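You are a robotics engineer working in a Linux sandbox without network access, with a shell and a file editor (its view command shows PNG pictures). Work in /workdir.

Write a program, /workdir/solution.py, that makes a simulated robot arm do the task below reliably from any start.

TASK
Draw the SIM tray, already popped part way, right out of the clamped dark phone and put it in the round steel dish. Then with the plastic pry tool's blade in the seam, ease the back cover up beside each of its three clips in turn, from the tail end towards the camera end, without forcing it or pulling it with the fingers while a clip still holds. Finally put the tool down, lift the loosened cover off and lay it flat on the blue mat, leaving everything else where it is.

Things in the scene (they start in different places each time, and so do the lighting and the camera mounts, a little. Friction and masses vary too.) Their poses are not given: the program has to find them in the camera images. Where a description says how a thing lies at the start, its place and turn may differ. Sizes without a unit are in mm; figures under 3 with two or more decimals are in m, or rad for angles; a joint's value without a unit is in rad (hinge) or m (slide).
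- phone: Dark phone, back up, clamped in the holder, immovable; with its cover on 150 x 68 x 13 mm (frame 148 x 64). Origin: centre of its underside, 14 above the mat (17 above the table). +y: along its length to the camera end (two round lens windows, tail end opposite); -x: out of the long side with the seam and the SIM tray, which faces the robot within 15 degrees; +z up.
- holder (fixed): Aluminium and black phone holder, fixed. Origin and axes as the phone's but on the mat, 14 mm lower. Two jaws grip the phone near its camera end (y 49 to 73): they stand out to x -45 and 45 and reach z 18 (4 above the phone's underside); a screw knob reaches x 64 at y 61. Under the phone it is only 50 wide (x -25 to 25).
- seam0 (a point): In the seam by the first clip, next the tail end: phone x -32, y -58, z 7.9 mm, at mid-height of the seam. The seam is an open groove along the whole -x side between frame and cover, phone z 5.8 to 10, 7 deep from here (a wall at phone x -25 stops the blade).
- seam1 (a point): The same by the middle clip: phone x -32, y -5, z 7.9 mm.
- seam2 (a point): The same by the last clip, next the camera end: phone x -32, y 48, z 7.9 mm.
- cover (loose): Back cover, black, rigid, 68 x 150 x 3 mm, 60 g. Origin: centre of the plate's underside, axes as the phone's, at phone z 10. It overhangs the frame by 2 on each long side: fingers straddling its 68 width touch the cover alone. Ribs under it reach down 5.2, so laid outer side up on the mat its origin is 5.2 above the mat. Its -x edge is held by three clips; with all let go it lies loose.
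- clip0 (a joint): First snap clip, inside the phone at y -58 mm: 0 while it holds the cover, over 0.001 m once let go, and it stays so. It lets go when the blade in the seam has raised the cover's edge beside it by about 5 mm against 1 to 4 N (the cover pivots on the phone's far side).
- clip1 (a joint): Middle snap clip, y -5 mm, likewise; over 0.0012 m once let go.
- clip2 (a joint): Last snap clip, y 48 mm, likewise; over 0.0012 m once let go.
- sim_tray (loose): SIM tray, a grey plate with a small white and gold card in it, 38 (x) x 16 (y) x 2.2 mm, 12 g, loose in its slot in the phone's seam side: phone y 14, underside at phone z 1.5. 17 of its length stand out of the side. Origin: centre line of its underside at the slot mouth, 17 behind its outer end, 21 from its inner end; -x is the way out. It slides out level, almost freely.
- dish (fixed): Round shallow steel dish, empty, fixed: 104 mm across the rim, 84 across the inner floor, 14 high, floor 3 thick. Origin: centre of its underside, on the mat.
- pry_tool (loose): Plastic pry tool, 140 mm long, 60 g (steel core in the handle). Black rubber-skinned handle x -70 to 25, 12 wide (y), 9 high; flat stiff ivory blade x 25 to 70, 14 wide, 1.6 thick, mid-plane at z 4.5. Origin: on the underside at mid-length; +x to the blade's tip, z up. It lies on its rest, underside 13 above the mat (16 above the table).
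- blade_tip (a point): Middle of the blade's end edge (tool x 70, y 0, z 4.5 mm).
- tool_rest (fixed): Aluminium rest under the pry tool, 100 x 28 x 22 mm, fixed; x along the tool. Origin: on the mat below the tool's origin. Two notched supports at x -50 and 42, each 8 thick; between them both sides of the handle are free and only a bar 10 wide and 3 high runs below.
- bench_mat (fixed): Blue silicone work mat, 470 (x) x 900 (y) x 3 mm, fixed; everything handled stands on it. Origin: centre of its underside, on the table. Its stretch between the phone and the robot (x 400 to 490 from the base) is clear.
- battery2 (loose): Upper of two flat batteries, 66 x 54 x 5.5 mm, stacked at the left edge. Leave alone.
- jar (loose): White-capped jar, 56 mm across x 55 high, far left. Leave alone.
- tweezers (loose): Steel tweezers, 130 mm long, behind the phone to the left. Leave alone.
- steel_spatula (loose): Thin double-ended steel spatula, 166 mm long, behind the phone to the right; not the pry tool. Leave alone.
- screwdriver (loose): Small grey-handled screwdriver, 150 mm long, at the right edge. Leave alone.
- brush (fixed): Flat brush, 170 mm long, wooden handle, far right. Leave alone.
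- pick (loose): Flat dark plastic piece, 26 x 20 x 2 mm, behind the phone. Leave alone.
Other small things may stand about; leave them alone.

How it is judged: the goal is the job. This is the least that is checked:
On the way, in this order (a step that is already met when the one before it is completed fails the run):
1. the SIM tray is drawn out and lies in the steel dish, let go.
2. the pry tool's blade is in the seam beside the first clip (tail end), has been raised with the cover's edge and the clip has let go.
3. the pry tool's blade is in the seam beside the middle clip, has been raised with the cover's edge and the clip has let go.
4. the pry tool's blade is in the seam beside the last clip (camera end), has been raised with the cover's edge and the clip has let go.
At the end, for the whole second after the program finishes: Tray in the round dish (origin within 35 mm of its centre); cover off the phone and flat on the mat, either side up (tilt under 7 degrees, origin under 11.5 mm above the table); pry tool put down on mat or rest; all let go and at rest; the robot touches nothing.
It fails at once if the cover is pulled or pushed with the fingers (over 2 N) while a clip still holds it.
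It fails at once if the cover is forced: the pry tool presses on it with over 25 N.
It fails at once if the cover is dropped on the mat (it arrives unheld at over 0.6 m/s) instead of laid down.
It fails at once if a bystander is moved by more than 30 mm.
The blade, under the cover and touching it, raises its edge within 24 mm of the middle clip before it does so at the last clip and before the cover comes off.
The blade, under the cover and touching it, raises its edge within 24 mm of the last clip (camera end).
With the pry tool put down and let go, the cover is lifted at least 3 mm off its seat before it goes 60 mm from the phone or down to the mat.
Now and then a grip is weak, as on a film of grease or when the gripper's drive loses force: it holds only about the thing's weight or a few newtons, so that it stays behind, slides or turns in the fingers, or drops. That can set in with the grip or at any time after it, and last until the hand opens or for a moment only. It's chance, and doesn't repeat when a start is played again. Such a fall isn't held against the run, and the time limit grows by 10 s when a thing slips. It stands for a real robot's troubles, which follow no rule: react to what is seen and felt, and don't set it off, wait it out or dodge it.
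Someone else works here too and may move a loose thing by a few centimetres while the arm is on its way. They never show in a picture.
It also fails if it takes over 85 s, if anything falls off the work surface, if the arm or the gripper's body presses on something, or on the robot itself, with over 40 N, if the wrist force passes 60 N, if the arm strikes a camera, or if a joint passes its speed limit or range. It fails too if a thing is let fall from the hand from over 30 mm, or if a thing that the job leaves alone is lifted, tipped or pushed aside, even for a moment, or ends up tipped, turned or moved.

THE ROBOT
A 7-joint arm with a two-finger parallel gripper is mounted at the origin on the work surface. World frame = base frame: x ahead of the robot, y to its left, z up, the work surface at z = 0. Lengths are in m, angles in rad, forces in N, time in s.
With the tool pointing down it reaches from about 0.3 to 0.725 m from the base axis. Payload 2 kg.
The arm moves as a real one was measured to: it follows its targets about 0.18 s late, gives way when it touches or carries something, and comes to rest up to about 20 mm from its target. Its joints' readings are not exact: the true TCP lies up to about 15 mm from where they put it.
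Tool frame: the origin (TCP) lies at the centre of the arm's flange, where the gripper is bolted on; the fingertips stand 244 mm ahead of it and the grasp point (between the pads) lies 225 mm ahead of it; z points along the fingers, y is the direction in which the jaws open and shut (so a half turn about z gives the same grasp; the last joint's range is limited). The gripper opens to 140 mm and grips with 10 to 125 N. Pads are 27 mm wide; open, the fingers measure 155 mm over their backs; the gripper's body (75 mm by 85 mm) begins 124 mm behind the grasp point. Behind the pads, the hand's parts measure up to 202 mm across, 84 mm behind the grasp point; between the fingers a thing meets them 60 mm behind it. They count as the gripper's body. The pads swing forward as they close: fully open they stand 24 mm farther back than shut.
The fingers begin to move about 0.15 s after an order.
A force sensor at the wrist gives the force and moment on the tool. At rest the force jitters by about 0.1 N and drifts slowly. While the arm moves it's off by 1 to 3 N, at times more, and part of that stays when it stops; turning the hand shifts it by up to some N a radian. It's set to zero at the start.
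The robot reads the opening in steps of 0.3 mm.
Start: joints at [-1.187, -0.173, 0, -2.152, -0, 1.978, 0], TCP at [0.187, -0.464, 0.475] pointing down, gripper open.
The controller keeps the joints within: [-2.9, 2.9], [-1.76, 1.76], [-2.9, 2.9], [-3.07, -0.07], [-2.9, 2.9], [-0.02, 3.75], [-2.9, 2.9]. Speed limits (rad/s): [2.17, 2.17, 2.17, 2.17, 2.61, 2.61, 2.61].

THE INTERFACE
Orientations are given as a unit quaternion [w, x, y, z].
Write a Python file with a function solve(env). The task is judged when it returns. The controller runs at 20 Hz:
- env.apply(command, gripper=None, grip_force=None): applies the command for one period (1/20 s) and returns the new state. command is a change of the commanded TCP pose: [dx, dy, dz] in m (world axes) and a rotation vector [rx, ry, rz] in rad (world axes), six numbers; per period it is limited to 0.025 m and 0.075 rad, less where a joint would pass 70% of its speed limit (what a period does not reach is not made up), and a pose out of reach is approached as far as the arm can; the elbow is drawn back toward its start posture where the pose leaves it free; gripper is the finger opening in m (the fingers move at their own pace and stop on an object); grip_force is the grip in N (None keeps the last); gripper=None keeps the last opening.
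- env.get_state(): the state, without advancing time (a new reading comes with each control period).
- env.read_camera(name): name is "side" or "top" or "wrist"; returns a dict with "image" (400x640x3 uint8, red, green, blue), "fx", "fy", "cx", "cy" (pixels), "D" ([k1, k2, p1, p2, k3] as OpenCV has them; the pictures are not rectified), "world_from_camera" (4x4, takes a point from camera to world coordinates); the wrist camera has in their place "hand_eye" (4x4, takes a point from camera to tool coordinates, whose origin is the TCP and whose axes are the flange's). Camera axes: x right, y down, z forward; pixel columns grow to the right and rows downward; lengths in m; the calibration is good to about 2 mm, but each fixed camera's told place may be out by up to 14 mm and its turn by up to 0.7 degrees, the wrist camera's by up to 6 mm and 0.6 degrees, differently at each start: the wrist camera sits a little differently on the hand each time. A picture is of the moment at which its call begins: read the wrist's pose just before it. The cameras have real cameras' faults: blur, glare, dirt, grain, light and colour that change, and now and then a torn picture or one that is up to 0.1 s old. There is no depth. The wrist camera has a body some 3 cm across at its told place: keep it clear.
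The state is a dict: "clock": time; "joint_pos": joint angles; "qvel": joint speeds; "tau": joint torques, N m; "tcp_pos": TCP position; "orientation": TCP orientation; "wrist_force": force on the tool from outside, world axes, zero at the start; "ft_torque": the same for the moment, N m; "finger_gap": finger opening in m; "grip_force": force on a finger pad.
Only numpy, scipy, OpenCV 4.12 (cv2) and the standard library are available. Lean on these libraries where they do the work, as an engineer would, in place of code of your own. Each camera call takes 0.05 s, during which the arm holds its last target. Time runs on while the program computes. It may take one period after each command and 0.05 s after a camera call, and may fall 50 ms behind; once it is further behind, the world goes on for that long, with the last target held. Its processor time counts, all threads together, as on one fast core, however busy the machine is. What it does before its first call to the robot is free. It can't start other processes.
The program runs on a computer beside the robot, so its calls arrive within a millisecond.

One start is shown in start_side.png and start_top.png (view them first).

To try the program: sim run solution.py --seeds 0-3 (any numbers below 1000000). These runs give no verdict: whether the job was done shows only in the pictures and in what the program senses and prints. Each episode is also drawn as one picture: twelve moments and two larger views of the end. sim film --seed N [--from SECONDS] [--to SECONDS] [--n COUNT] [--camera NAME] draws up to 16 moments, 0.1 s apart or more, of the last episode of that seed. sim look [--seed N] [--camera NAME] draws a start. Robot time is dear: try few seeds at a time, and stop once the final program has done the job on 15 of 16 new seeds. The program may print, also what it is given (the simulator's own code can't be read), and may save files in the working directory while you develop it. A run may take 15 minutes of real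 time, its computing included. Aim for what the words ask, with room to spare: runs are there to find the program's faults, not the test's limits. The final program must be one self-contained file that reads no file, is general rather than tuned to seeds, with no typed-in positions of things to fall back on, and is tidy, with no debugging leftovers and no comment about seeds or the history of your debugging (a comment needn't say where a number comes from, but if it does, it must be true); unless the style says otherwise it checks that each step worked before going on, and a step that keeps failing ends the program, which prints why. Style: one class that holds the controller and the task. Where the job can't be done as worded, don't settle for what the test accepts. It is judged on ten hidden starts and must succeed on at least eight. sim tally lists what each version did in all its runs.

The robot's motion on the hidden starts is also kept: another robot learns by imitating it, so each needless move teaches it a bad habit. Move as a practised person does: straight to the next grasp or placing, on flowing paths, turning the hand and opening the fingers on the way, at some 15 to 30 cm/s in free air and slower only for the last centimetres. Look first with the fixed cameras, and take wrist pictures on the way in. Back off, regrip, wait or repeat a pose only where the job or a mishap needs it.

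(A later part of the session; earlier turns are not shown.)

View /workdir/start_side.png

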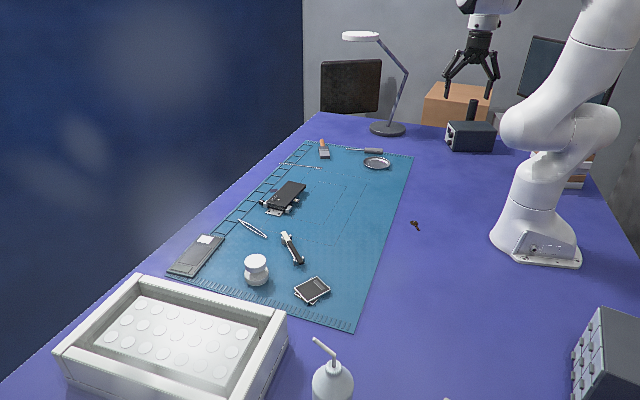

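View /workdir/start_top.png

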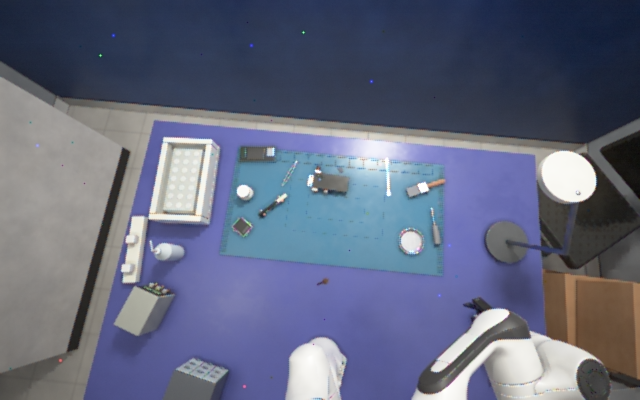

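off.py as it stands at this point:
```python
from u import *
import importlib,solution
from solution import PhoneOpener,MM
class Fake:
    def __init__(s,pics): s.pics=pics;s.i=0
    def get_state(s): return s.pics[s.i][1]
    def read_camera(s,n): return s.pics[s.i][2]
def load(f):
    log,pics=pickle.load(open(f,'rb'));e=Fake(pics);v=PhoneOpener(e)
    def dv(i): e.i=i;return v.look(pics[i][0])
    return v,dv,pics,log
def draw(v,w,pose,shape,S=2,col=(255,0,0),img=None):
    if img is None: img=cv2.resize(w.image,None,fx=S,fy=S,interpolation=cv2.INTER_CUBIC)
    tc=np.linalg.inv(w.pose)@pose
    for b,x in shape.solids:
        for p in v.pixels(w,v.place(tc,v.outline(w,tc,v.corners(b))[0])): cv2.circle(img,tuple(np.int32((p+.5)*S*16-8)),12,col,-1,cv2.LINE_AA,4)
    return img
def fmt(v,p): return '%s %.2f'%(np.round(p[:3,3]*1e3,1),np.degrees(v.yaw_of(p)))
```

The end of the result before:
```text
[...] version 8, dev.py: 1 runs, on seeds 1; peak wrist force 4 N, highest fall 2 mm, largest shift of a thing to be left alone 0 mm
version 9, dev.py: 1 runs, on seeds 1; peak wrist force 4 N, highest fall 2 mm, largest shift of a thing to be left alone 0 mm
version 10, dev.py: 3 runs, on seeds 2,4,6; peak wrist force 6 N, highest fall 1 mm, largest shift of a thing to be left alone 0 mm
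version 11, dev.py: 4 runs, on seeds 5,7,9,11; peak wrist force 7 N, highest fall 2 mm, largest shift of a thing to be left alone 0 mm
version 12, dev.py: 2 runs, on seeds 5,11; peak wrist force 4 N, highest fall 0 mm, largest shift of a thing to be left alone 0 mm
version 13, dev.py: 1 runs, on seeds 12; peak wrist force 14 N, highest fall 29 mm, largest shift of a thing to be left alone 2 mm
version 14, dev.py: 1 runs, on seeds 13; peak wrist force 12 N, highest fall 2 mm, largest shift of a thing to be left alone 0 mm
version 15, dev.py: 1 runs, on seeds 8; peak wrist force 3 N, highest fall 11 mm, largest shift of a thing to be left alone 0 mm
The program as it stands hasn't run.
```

```bash
cd /workdir && sed -n 714,760p solution.py; sed -n 998,1060p solution.py; cat u.py; ls d
```

View /workdir/pics/film_43_13.png

```text
            raise RuntimeError("the tray lies too close to the phone to be picked up")
        self.gap, self.tray_ahead = 26 * MM, ahead
        self.travel(self.spot(tray, -ahead, 0, 40))
        self.run(0.3)
        self.descend(self.spot(tray, -ahead, 0, 4))
        self.aim(self.spot(tray, -ahead, 0, -2), 0.9)
        self.press([0, 0, -1], 1.2)
        self.shift([0, 0, 0.4 * MM], 0.2)
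        self.grasp("tray", 16 * MM, 15, needs_force=False)

    def recover_tray(self):
        """Look for the tray where it was lost and take it again, unless it has fallen into the dish."""
        self.overview(self.lost_at, self.yaw_of(self.phone))
        view = self.look()
        end = None if self.beside_phone(self.lost_at[:3], 70) else self.tray_end_in_slot(view)
        if end is not None:
            self.gap = 30 * MM
            self.travel(self.spot(self.phone, end - 4.5, 14, 45))
            self.run(0.3)
            self.draw_tray(end)
        elif np.linalg.norm(self.lost_at[:2] - self.dish[:2, 3]) > 60 * MM or self.locate_fallen_tray(view)[1] > 0.5:
            self.pick_up_tray(self.measure("tray", self.locate_fallen_tray, view))

    def move_tray(self):
        """Bring the tray into the dish."""
        if self.held and self.held.slack:
            self.release(30 * MM)
            self.lost_at = None
        if not self.held and self.lost_at is None:
            self.draw_tray(self.tray_end)
        elif not self.held:
            self.recover_tray()
        if self.held:
            self.dish = self.pose(self.dish[:3, 3], self.goal[3])
            behind = -0.55 * self.tray_ahead
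            self.travel(self.spot(self.dish, behind, 0, 38), self.mat_z + 38 * MM, skirt=True)
            self.run(0.3)
            seen, agreed = self.locate_dish(self.look())
            if agreed > 0.5:
                self.dish[:2, 3] = seen[:2, 3]
            self.set_down(self.spot(self.dish, behind, 0, 5), 28 * MM)
        self.lost_at = None

    # ------------------------------------------------------------------ the pry tool

    def search_tool(self):
        self.overview(self.tool[:3, 3], self.yaw_of(self.tool))
        self.run(0.45)
        self.travel(self.spot(place, 0, 0, depth + 14, turn), self.mat_z + 36 * MM)
        self.wait(lambda: np.linalg.norm((self.here() - self.held.taken)[:2]) > 3 * MM, 1.0)
        self.held.needs_force = False
        self.run(0.25)
        self.set_down(self.spot(place, 0, 0, depth, turn), 84 * MM)
        self.cover = place
        self.shift([0, 0, 50 * MM], 0.8)
        self.run(0.1)
        self.measure("cover", lambda view: self.fit(view, place, self.COVER_SHAPE, self.LEVEL))

    # ------------------------------------------------------------------ the job

    def attempt(self, name, step, tries):
        for _ in range(tries):
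            try:
                step()
                return True
            except RuntimeError as mishap:
                print(f"{self.now:.1f} s, {name}: {mishap}")
        print(f"Stopped: {name} failed {tries} times.")
        return False

    def do_job(self):
        steps = [("the survey", self.survey, 3), ("locating the phone", self.approach_phone, 3),
                 ("moving the tray", self.move_tray, 5), ("prying the cover", self.pry_cover, 7),
                 ("moving the cover", self.move_cover, 5)]
        if all(self.attempt(*step) for step in steps):
            print(f"Done in {self.now:.1f} s.")


def solve(env):
    PhoneOpener(env).do_job()
import numpy as np, cv2, pickle, glob
np.set_printoptions(precision=4,suppress=True,linewidth=160)
def proj(c,T,P):
    P=np.asarray(P,float); Q=(P-T[:3,3])@T[:3,:3]
    x=Q[...,0]/Q[...,2]; y=Q[...,1]/Q[...,2]; r=x*x+y*y; k=c['D']
    f=1+k[0]*r+k[1]*r*r+k[4]*r**3
    return np.stack([c['fx']*(x*f+2*k[2]*x*y+k[3]*(r+2*x*x))+c['cx'],c['fy']*(y*f+k[2]*(r+2*y*y)+2*k[3]*x*y)+c['cy']],-1)
def ortho(c,T,z=0.02,res=0.001,x=(0.85,0.3),y=(0.5,-0.5)):
    X,Y=np.meshgrid(np.arange(x[0],x[1],-res),np.arange(y[0],y[1],-res),indexing='ij')
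    uv=proj(c,T,np.stack([X,Y,0*X+z],-1)).astype('f4')
    return cv2.remap(c['image'],uv[...,0],uv[...,1],cv2.INTER_CUBIC)
def draw(v,w,pose,solids,col=(255,0,0),S=2,img=None):
    if img is None:
        img=w.image.copy(); img[w.clear==0]=img[w.clear==0]*.75+np.array([60,0,0])
        img=cv2.resize(img,None,fx=S,fy=S,interpolation=cv2.INTER_CUBIC)
    tc=np.linalg.inv(w.pose)@pose
    for s in solids:
        r=v.outline(w,tc,s)
        for p in v.pixels(w,v.place(tc,r[:,:3])): cv2.circle(img,tuple(np.int32((p+.5)*S*16-8)),12,col,-1,cv2.LINE_AA,4)
    return img
c1.pkl
c3.pkl
f_0.pkl
f_1.pkl
f_10.pkl
f_11.pkl
f_12.pkl
f_13.pkl
f_2.pkl
f_3.pkl
f_4.pkl
f_5.pkl
f_6.pkl
f_7.pkl
f_8.pkl
f_9.pkl
h1.pkl
h11.pkl
h12.pkl
h2.pkl
h3.pkl
h4.pkl
h6.pkl
h8.pkl
h9.pkl
p1.pkl
par.npy
par2.npy
r0.pkl
r1.pkl
r11.pkl
r12.pkl
r13.pkl
r2.pkl
r3.pkl
r4.pkl
r5.pkl
r6.pkl
r7.pkl
r8.pkl
r9.pkl
x1.pkl
```

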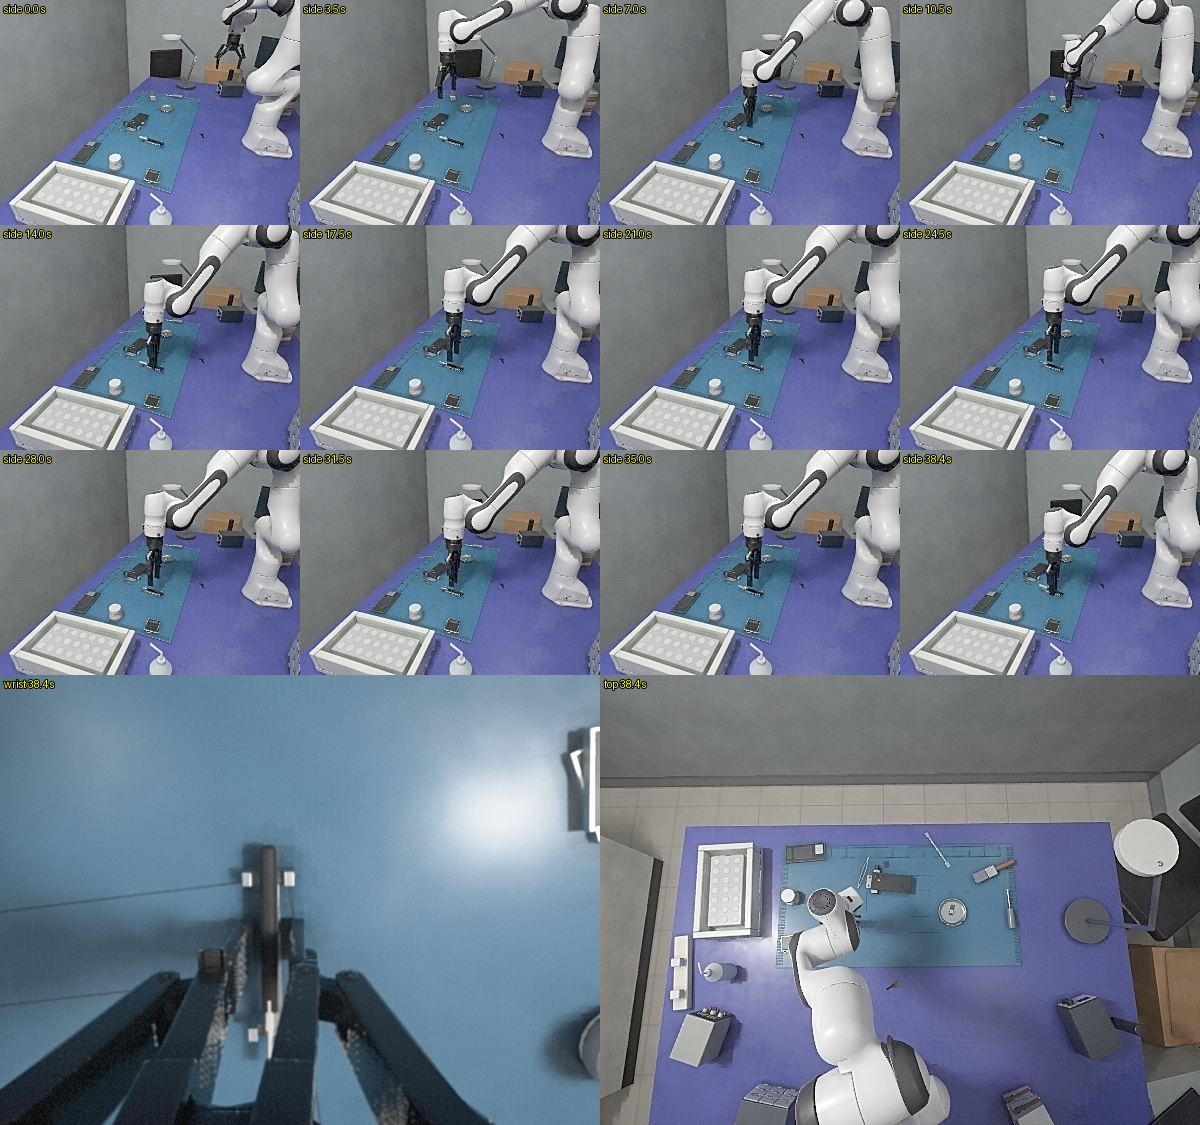

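```bash
cd /workdir && cat > t8.py <<'E'
from off import *
import sys
v,dv,pics,log=load('d/r%s.pkl'%sys.argv[1])
for i,p in enumerate(pics): print(i,p[0],round(p[1]['clock'],2),np.round(np.array(p[1]['tcp_pos'])*1e3),round(p[1]['finger_gap']*1e3,1))
v.env.i=0
import types
seq=iter([0,1])
ol=v.look
v.look=lambda c='wrist': (setattr(v.env,'i',next(seq)),ol(c))[1]
v.survey(); v.look=ol
print(fmt(v,v.phone),fmt(v,v.tool))
a,b=dv(2),dv(3)
v.calibrate([a,b]); print(v.twist(v.told_hand_eye,v.hand_eye)*1e3)
v.phone,g=v.locate_phone(b); print(g,fmt(v,v.phone))
ims=[draw(v,b,v.phone,v.PHONE_SHAPE,1)]
e=v.phone[:2,3]-v.overhead[1]; v.tool[:2,3]+=e
for i in map(int,sys.argv[2:]):
    w=dv(i); p,g=v.locate_tool(w); print(i,fmt(v,p),g)
    q=v.along_sight(w,p,.016); q,g=v.fit(w,q,v.TOOL_SHAPE,v.LEVEL); print('  level',fmt(v,q),g)
    im=draw(v,w,p,v.TOOL_SHAPE,2); im=draw(v,w,q,v.TOOL_SHAPE,2,(0,255,0),im)
    ims.append(im[200:800,400:880])
cv2.imwrite('m.png',np.hstack(ims[1:])[...,::-1]); cv2.imwrite('m2.png',ims[0][...,::-1])
E
python3 t8.py 13 6 7 8
```

```text
0 top 0.0 [ 187. -463.  473.] 140.1
1 side 0.05 [ 187. -463.  473.] 140.1
2 wrist 3.77 [611.  40. 374.] 140.1
3 wrist 4.33 [604.  33. 324.] 140.1
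4 wrist 4.47 [599.  29. 326.] 140.1
5 wrist 8.78 [ 527. -201.  284.] 13.7
6 wrist 12.57 [502. 169. 305.] 70.0
7 wrist 13.07 [500. 182. 304.] 70.0
8 wrist 13.18 [499. 183. 304.] 70.0
9 wrist 14.57 [501. 181. 266.] 7.8
10 wrist 16.98 [500. 183. 319.] 70.0
11 wrist 17.27 [501. 185. 315.] 70.0
12 wrist 17.38 [501. 186. 316.] 70.0
13 wrist 18.82 [502. 186. 268.] 9.2
14 wrist 21.18 [500. 183. 319.] 70.0
15 wrist 21.52 [501. 187. 316.] 70.0
16 wrist 21.62 [501. 189. 316.] 70.0
17 wrist 24.12 [500. 187. 322.] 70.0
18 wrist 24.43 [501. 188. 319.] 70.0
19 wrist 24.52 [502. 189. 320.] 70.0
20 wrist 26.07 [504. 186. 263.] 8.6
21 wrist 27.93 [501. 184. 319.] 70.0
22 wrist 28.27 [502. 185. 316.] 70.0
23 wrist 28.38 [502. 186. 317.] 70.0
24 wrist 29.88 [503. 186. 262.] 8.9
25 wrist 31.73 [501. 183. 319.] 70.0
26 wrist 32.12 [501. 188. 316.] 70.0
27 wrist 32.23 [502. 190. 317.] 70.0
28 wrist 34.73 [501. 187. 322.] 70.0
29 wrist 35.12 [505. 185. 319.] 70.0
30 wrist 35.23 [506. 182. 319.] 70.0
[670.  36.  17.] -6.00 [530. 192.  16.] 0.00
[-3.4348 -1.9994 -9.6103 -0.6683  0.8247 -0.9941]
0.75 [651.9  20.2  17. ] -7.30
6 [510.3 182.   16. ] -6.46 0.8666666666666667
  level [510.4 181.9  16. ] -6.49 0.8666666666666667
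7 [510.5 182.7  27. ] -6.15 0.8813559322033898
  level [511.5 181.8  16. ] -6.18 0.8412698412698413
8 [510.6 182.8  26.8] -6.16 0.8813559322033898
  level [511.6 181.8  16. ] -6.17 0.8571428571428571
```

View /workdir/m.png

View /workdir/m2.png

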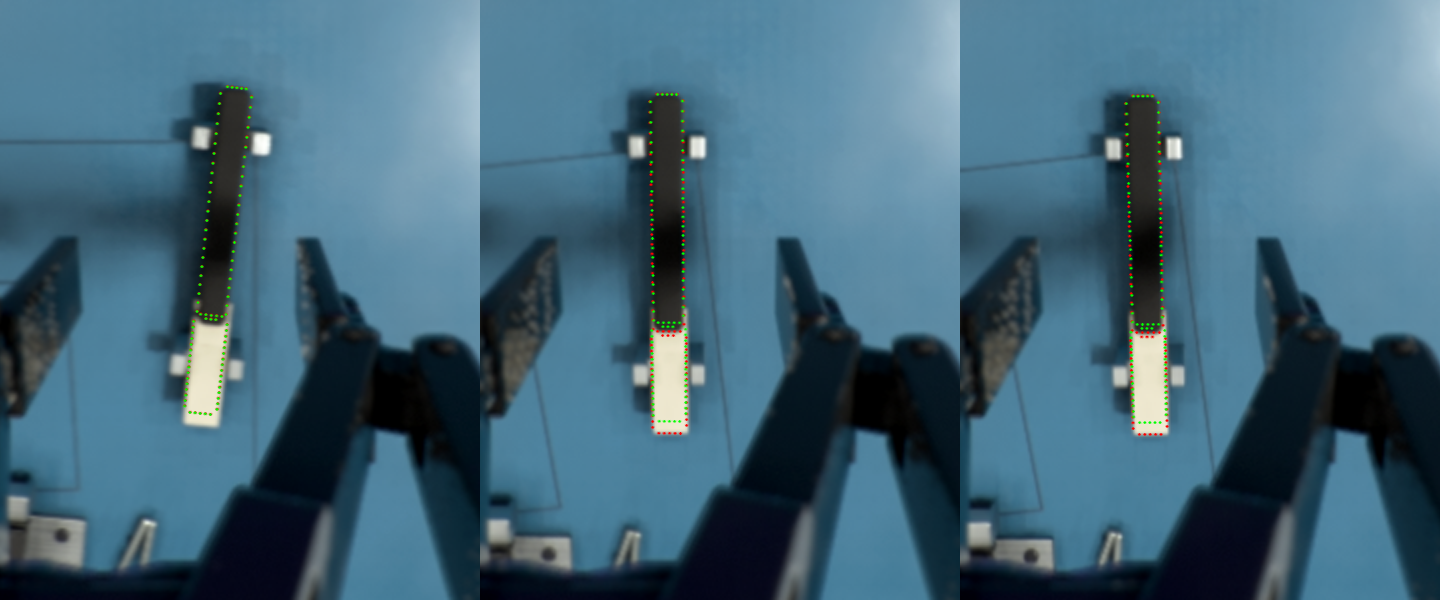

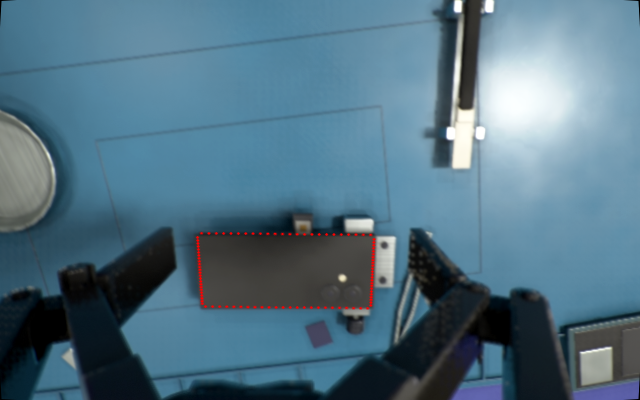

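```bash
cd /workdir && cat > t9.py <<'E'
from off import *
import sys
from types import SimpleNamespace
ims=[]
for f in sys.argv[1:]:
    v,dv,pics,log=load('d/%s.pkl'%f)
    idx=[i for i,p in enumerate(pics) if p[0]=='wrist'][:2]
    a,b=dv(idx[0]),dv(idx[1])
    ok=v.calibrate([a,b]); print(f,ok,v.twist(v.told_hand_eye,v.hand_eye)*1e3, np.round(v.told_hand_eye[:3,3]*1e3,1))
    S=4
    img=cv2.resize(b.image,None,fx=S,fy=S,interpolation=cv2.INTER_CUBIC)
    y,z=b.gap/2/MM,v.fingertip(b.gap)/MM
    for he,col in((v.told_hand_eye,(0,255,0)),(v.hand_eye,(255,0,0))):
      for side in(-1,1):
        pad=v.corners([(-13.5,13.5,side*y,side*(y+7.5),z-65,z)]);tc=np.linalg.inv(he)
        for p in v.pixels(b,v.place(tc,v.outline(b,tc,pad)[0])): cv2.circle(img,tuple(np.int32((p+.5)*S*16-8)),20,col,-1,cv2.LINE_AA,4)
    ims.append(np.hstack([img[210*S:330*S,60*S:200*S],img[210*S:330*S,390*S:530*S]]))
cv2.imwrite('m.png',np.vstack(ims[:3])[...,::-1])
E
python3 t9.py r13 r12 r8 r1 r2 r3 r4 r5 r6 r7 r9 r11
```

View /workdir/m.png

```text
r13 True [-3.4348 -1.9994 -9.6103 -0.6683  0.8247 -0.9941] [-78.  -20.1  21.2]
r12 True [ 2.8047 -0.2092  1.9834  3.4709 -0.1791 -0.5413] [-78.1 -20.1  21.2]
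r8 True [-0.3309 -1.8841 -0.8686 -2.3384 -2.1024 -5.8151] [-78.1 -20.   21.2]
r1 True [-1.1518 -3.8242 -1.0784  3.8925 -1.8998  4.8098] [-78.1 -20.1  21.2]
r2 True [-3.242   0.9856 -3.2832 -1.9866 -1.2194 -4.5767] [-78.1 -20.   21.2]
r3 True [ 1.1701  0.3798  0.7331  3.3697 -0.1915  1.5879] [-78.1 -20.1  21.2]
r4 True [ 2.1201  0.2443 -6.2763  2.9109 -0.4207  4.697 ] [-78.1 -20.1  21.2]
r5 True [ 4.8834  1.5862 -4.2609 -0.2879  2.2301 -3.5669] [-78.1 -20.1  21.2]
r6 True [ 0.7005  2.0709  2.0489  3.4033 -2.0079  2.9461] [-78.1 -20.1  21.2]
r7 True [ 0.761  -1.6132 -0.9629  1.6328 -2.0983  4.9685] [-78.1 -20.1  21.2]
r9 True [ 0.801   2.4598 -0.7505 -0.1586  2.1636 -0.0027] [-78.  -20.1  21.2]
r11 True [-3.3882  1.4144 -4.3245 -4.8001 -2.3568 -2.6537] [-78.1 -20.   21.2]
```

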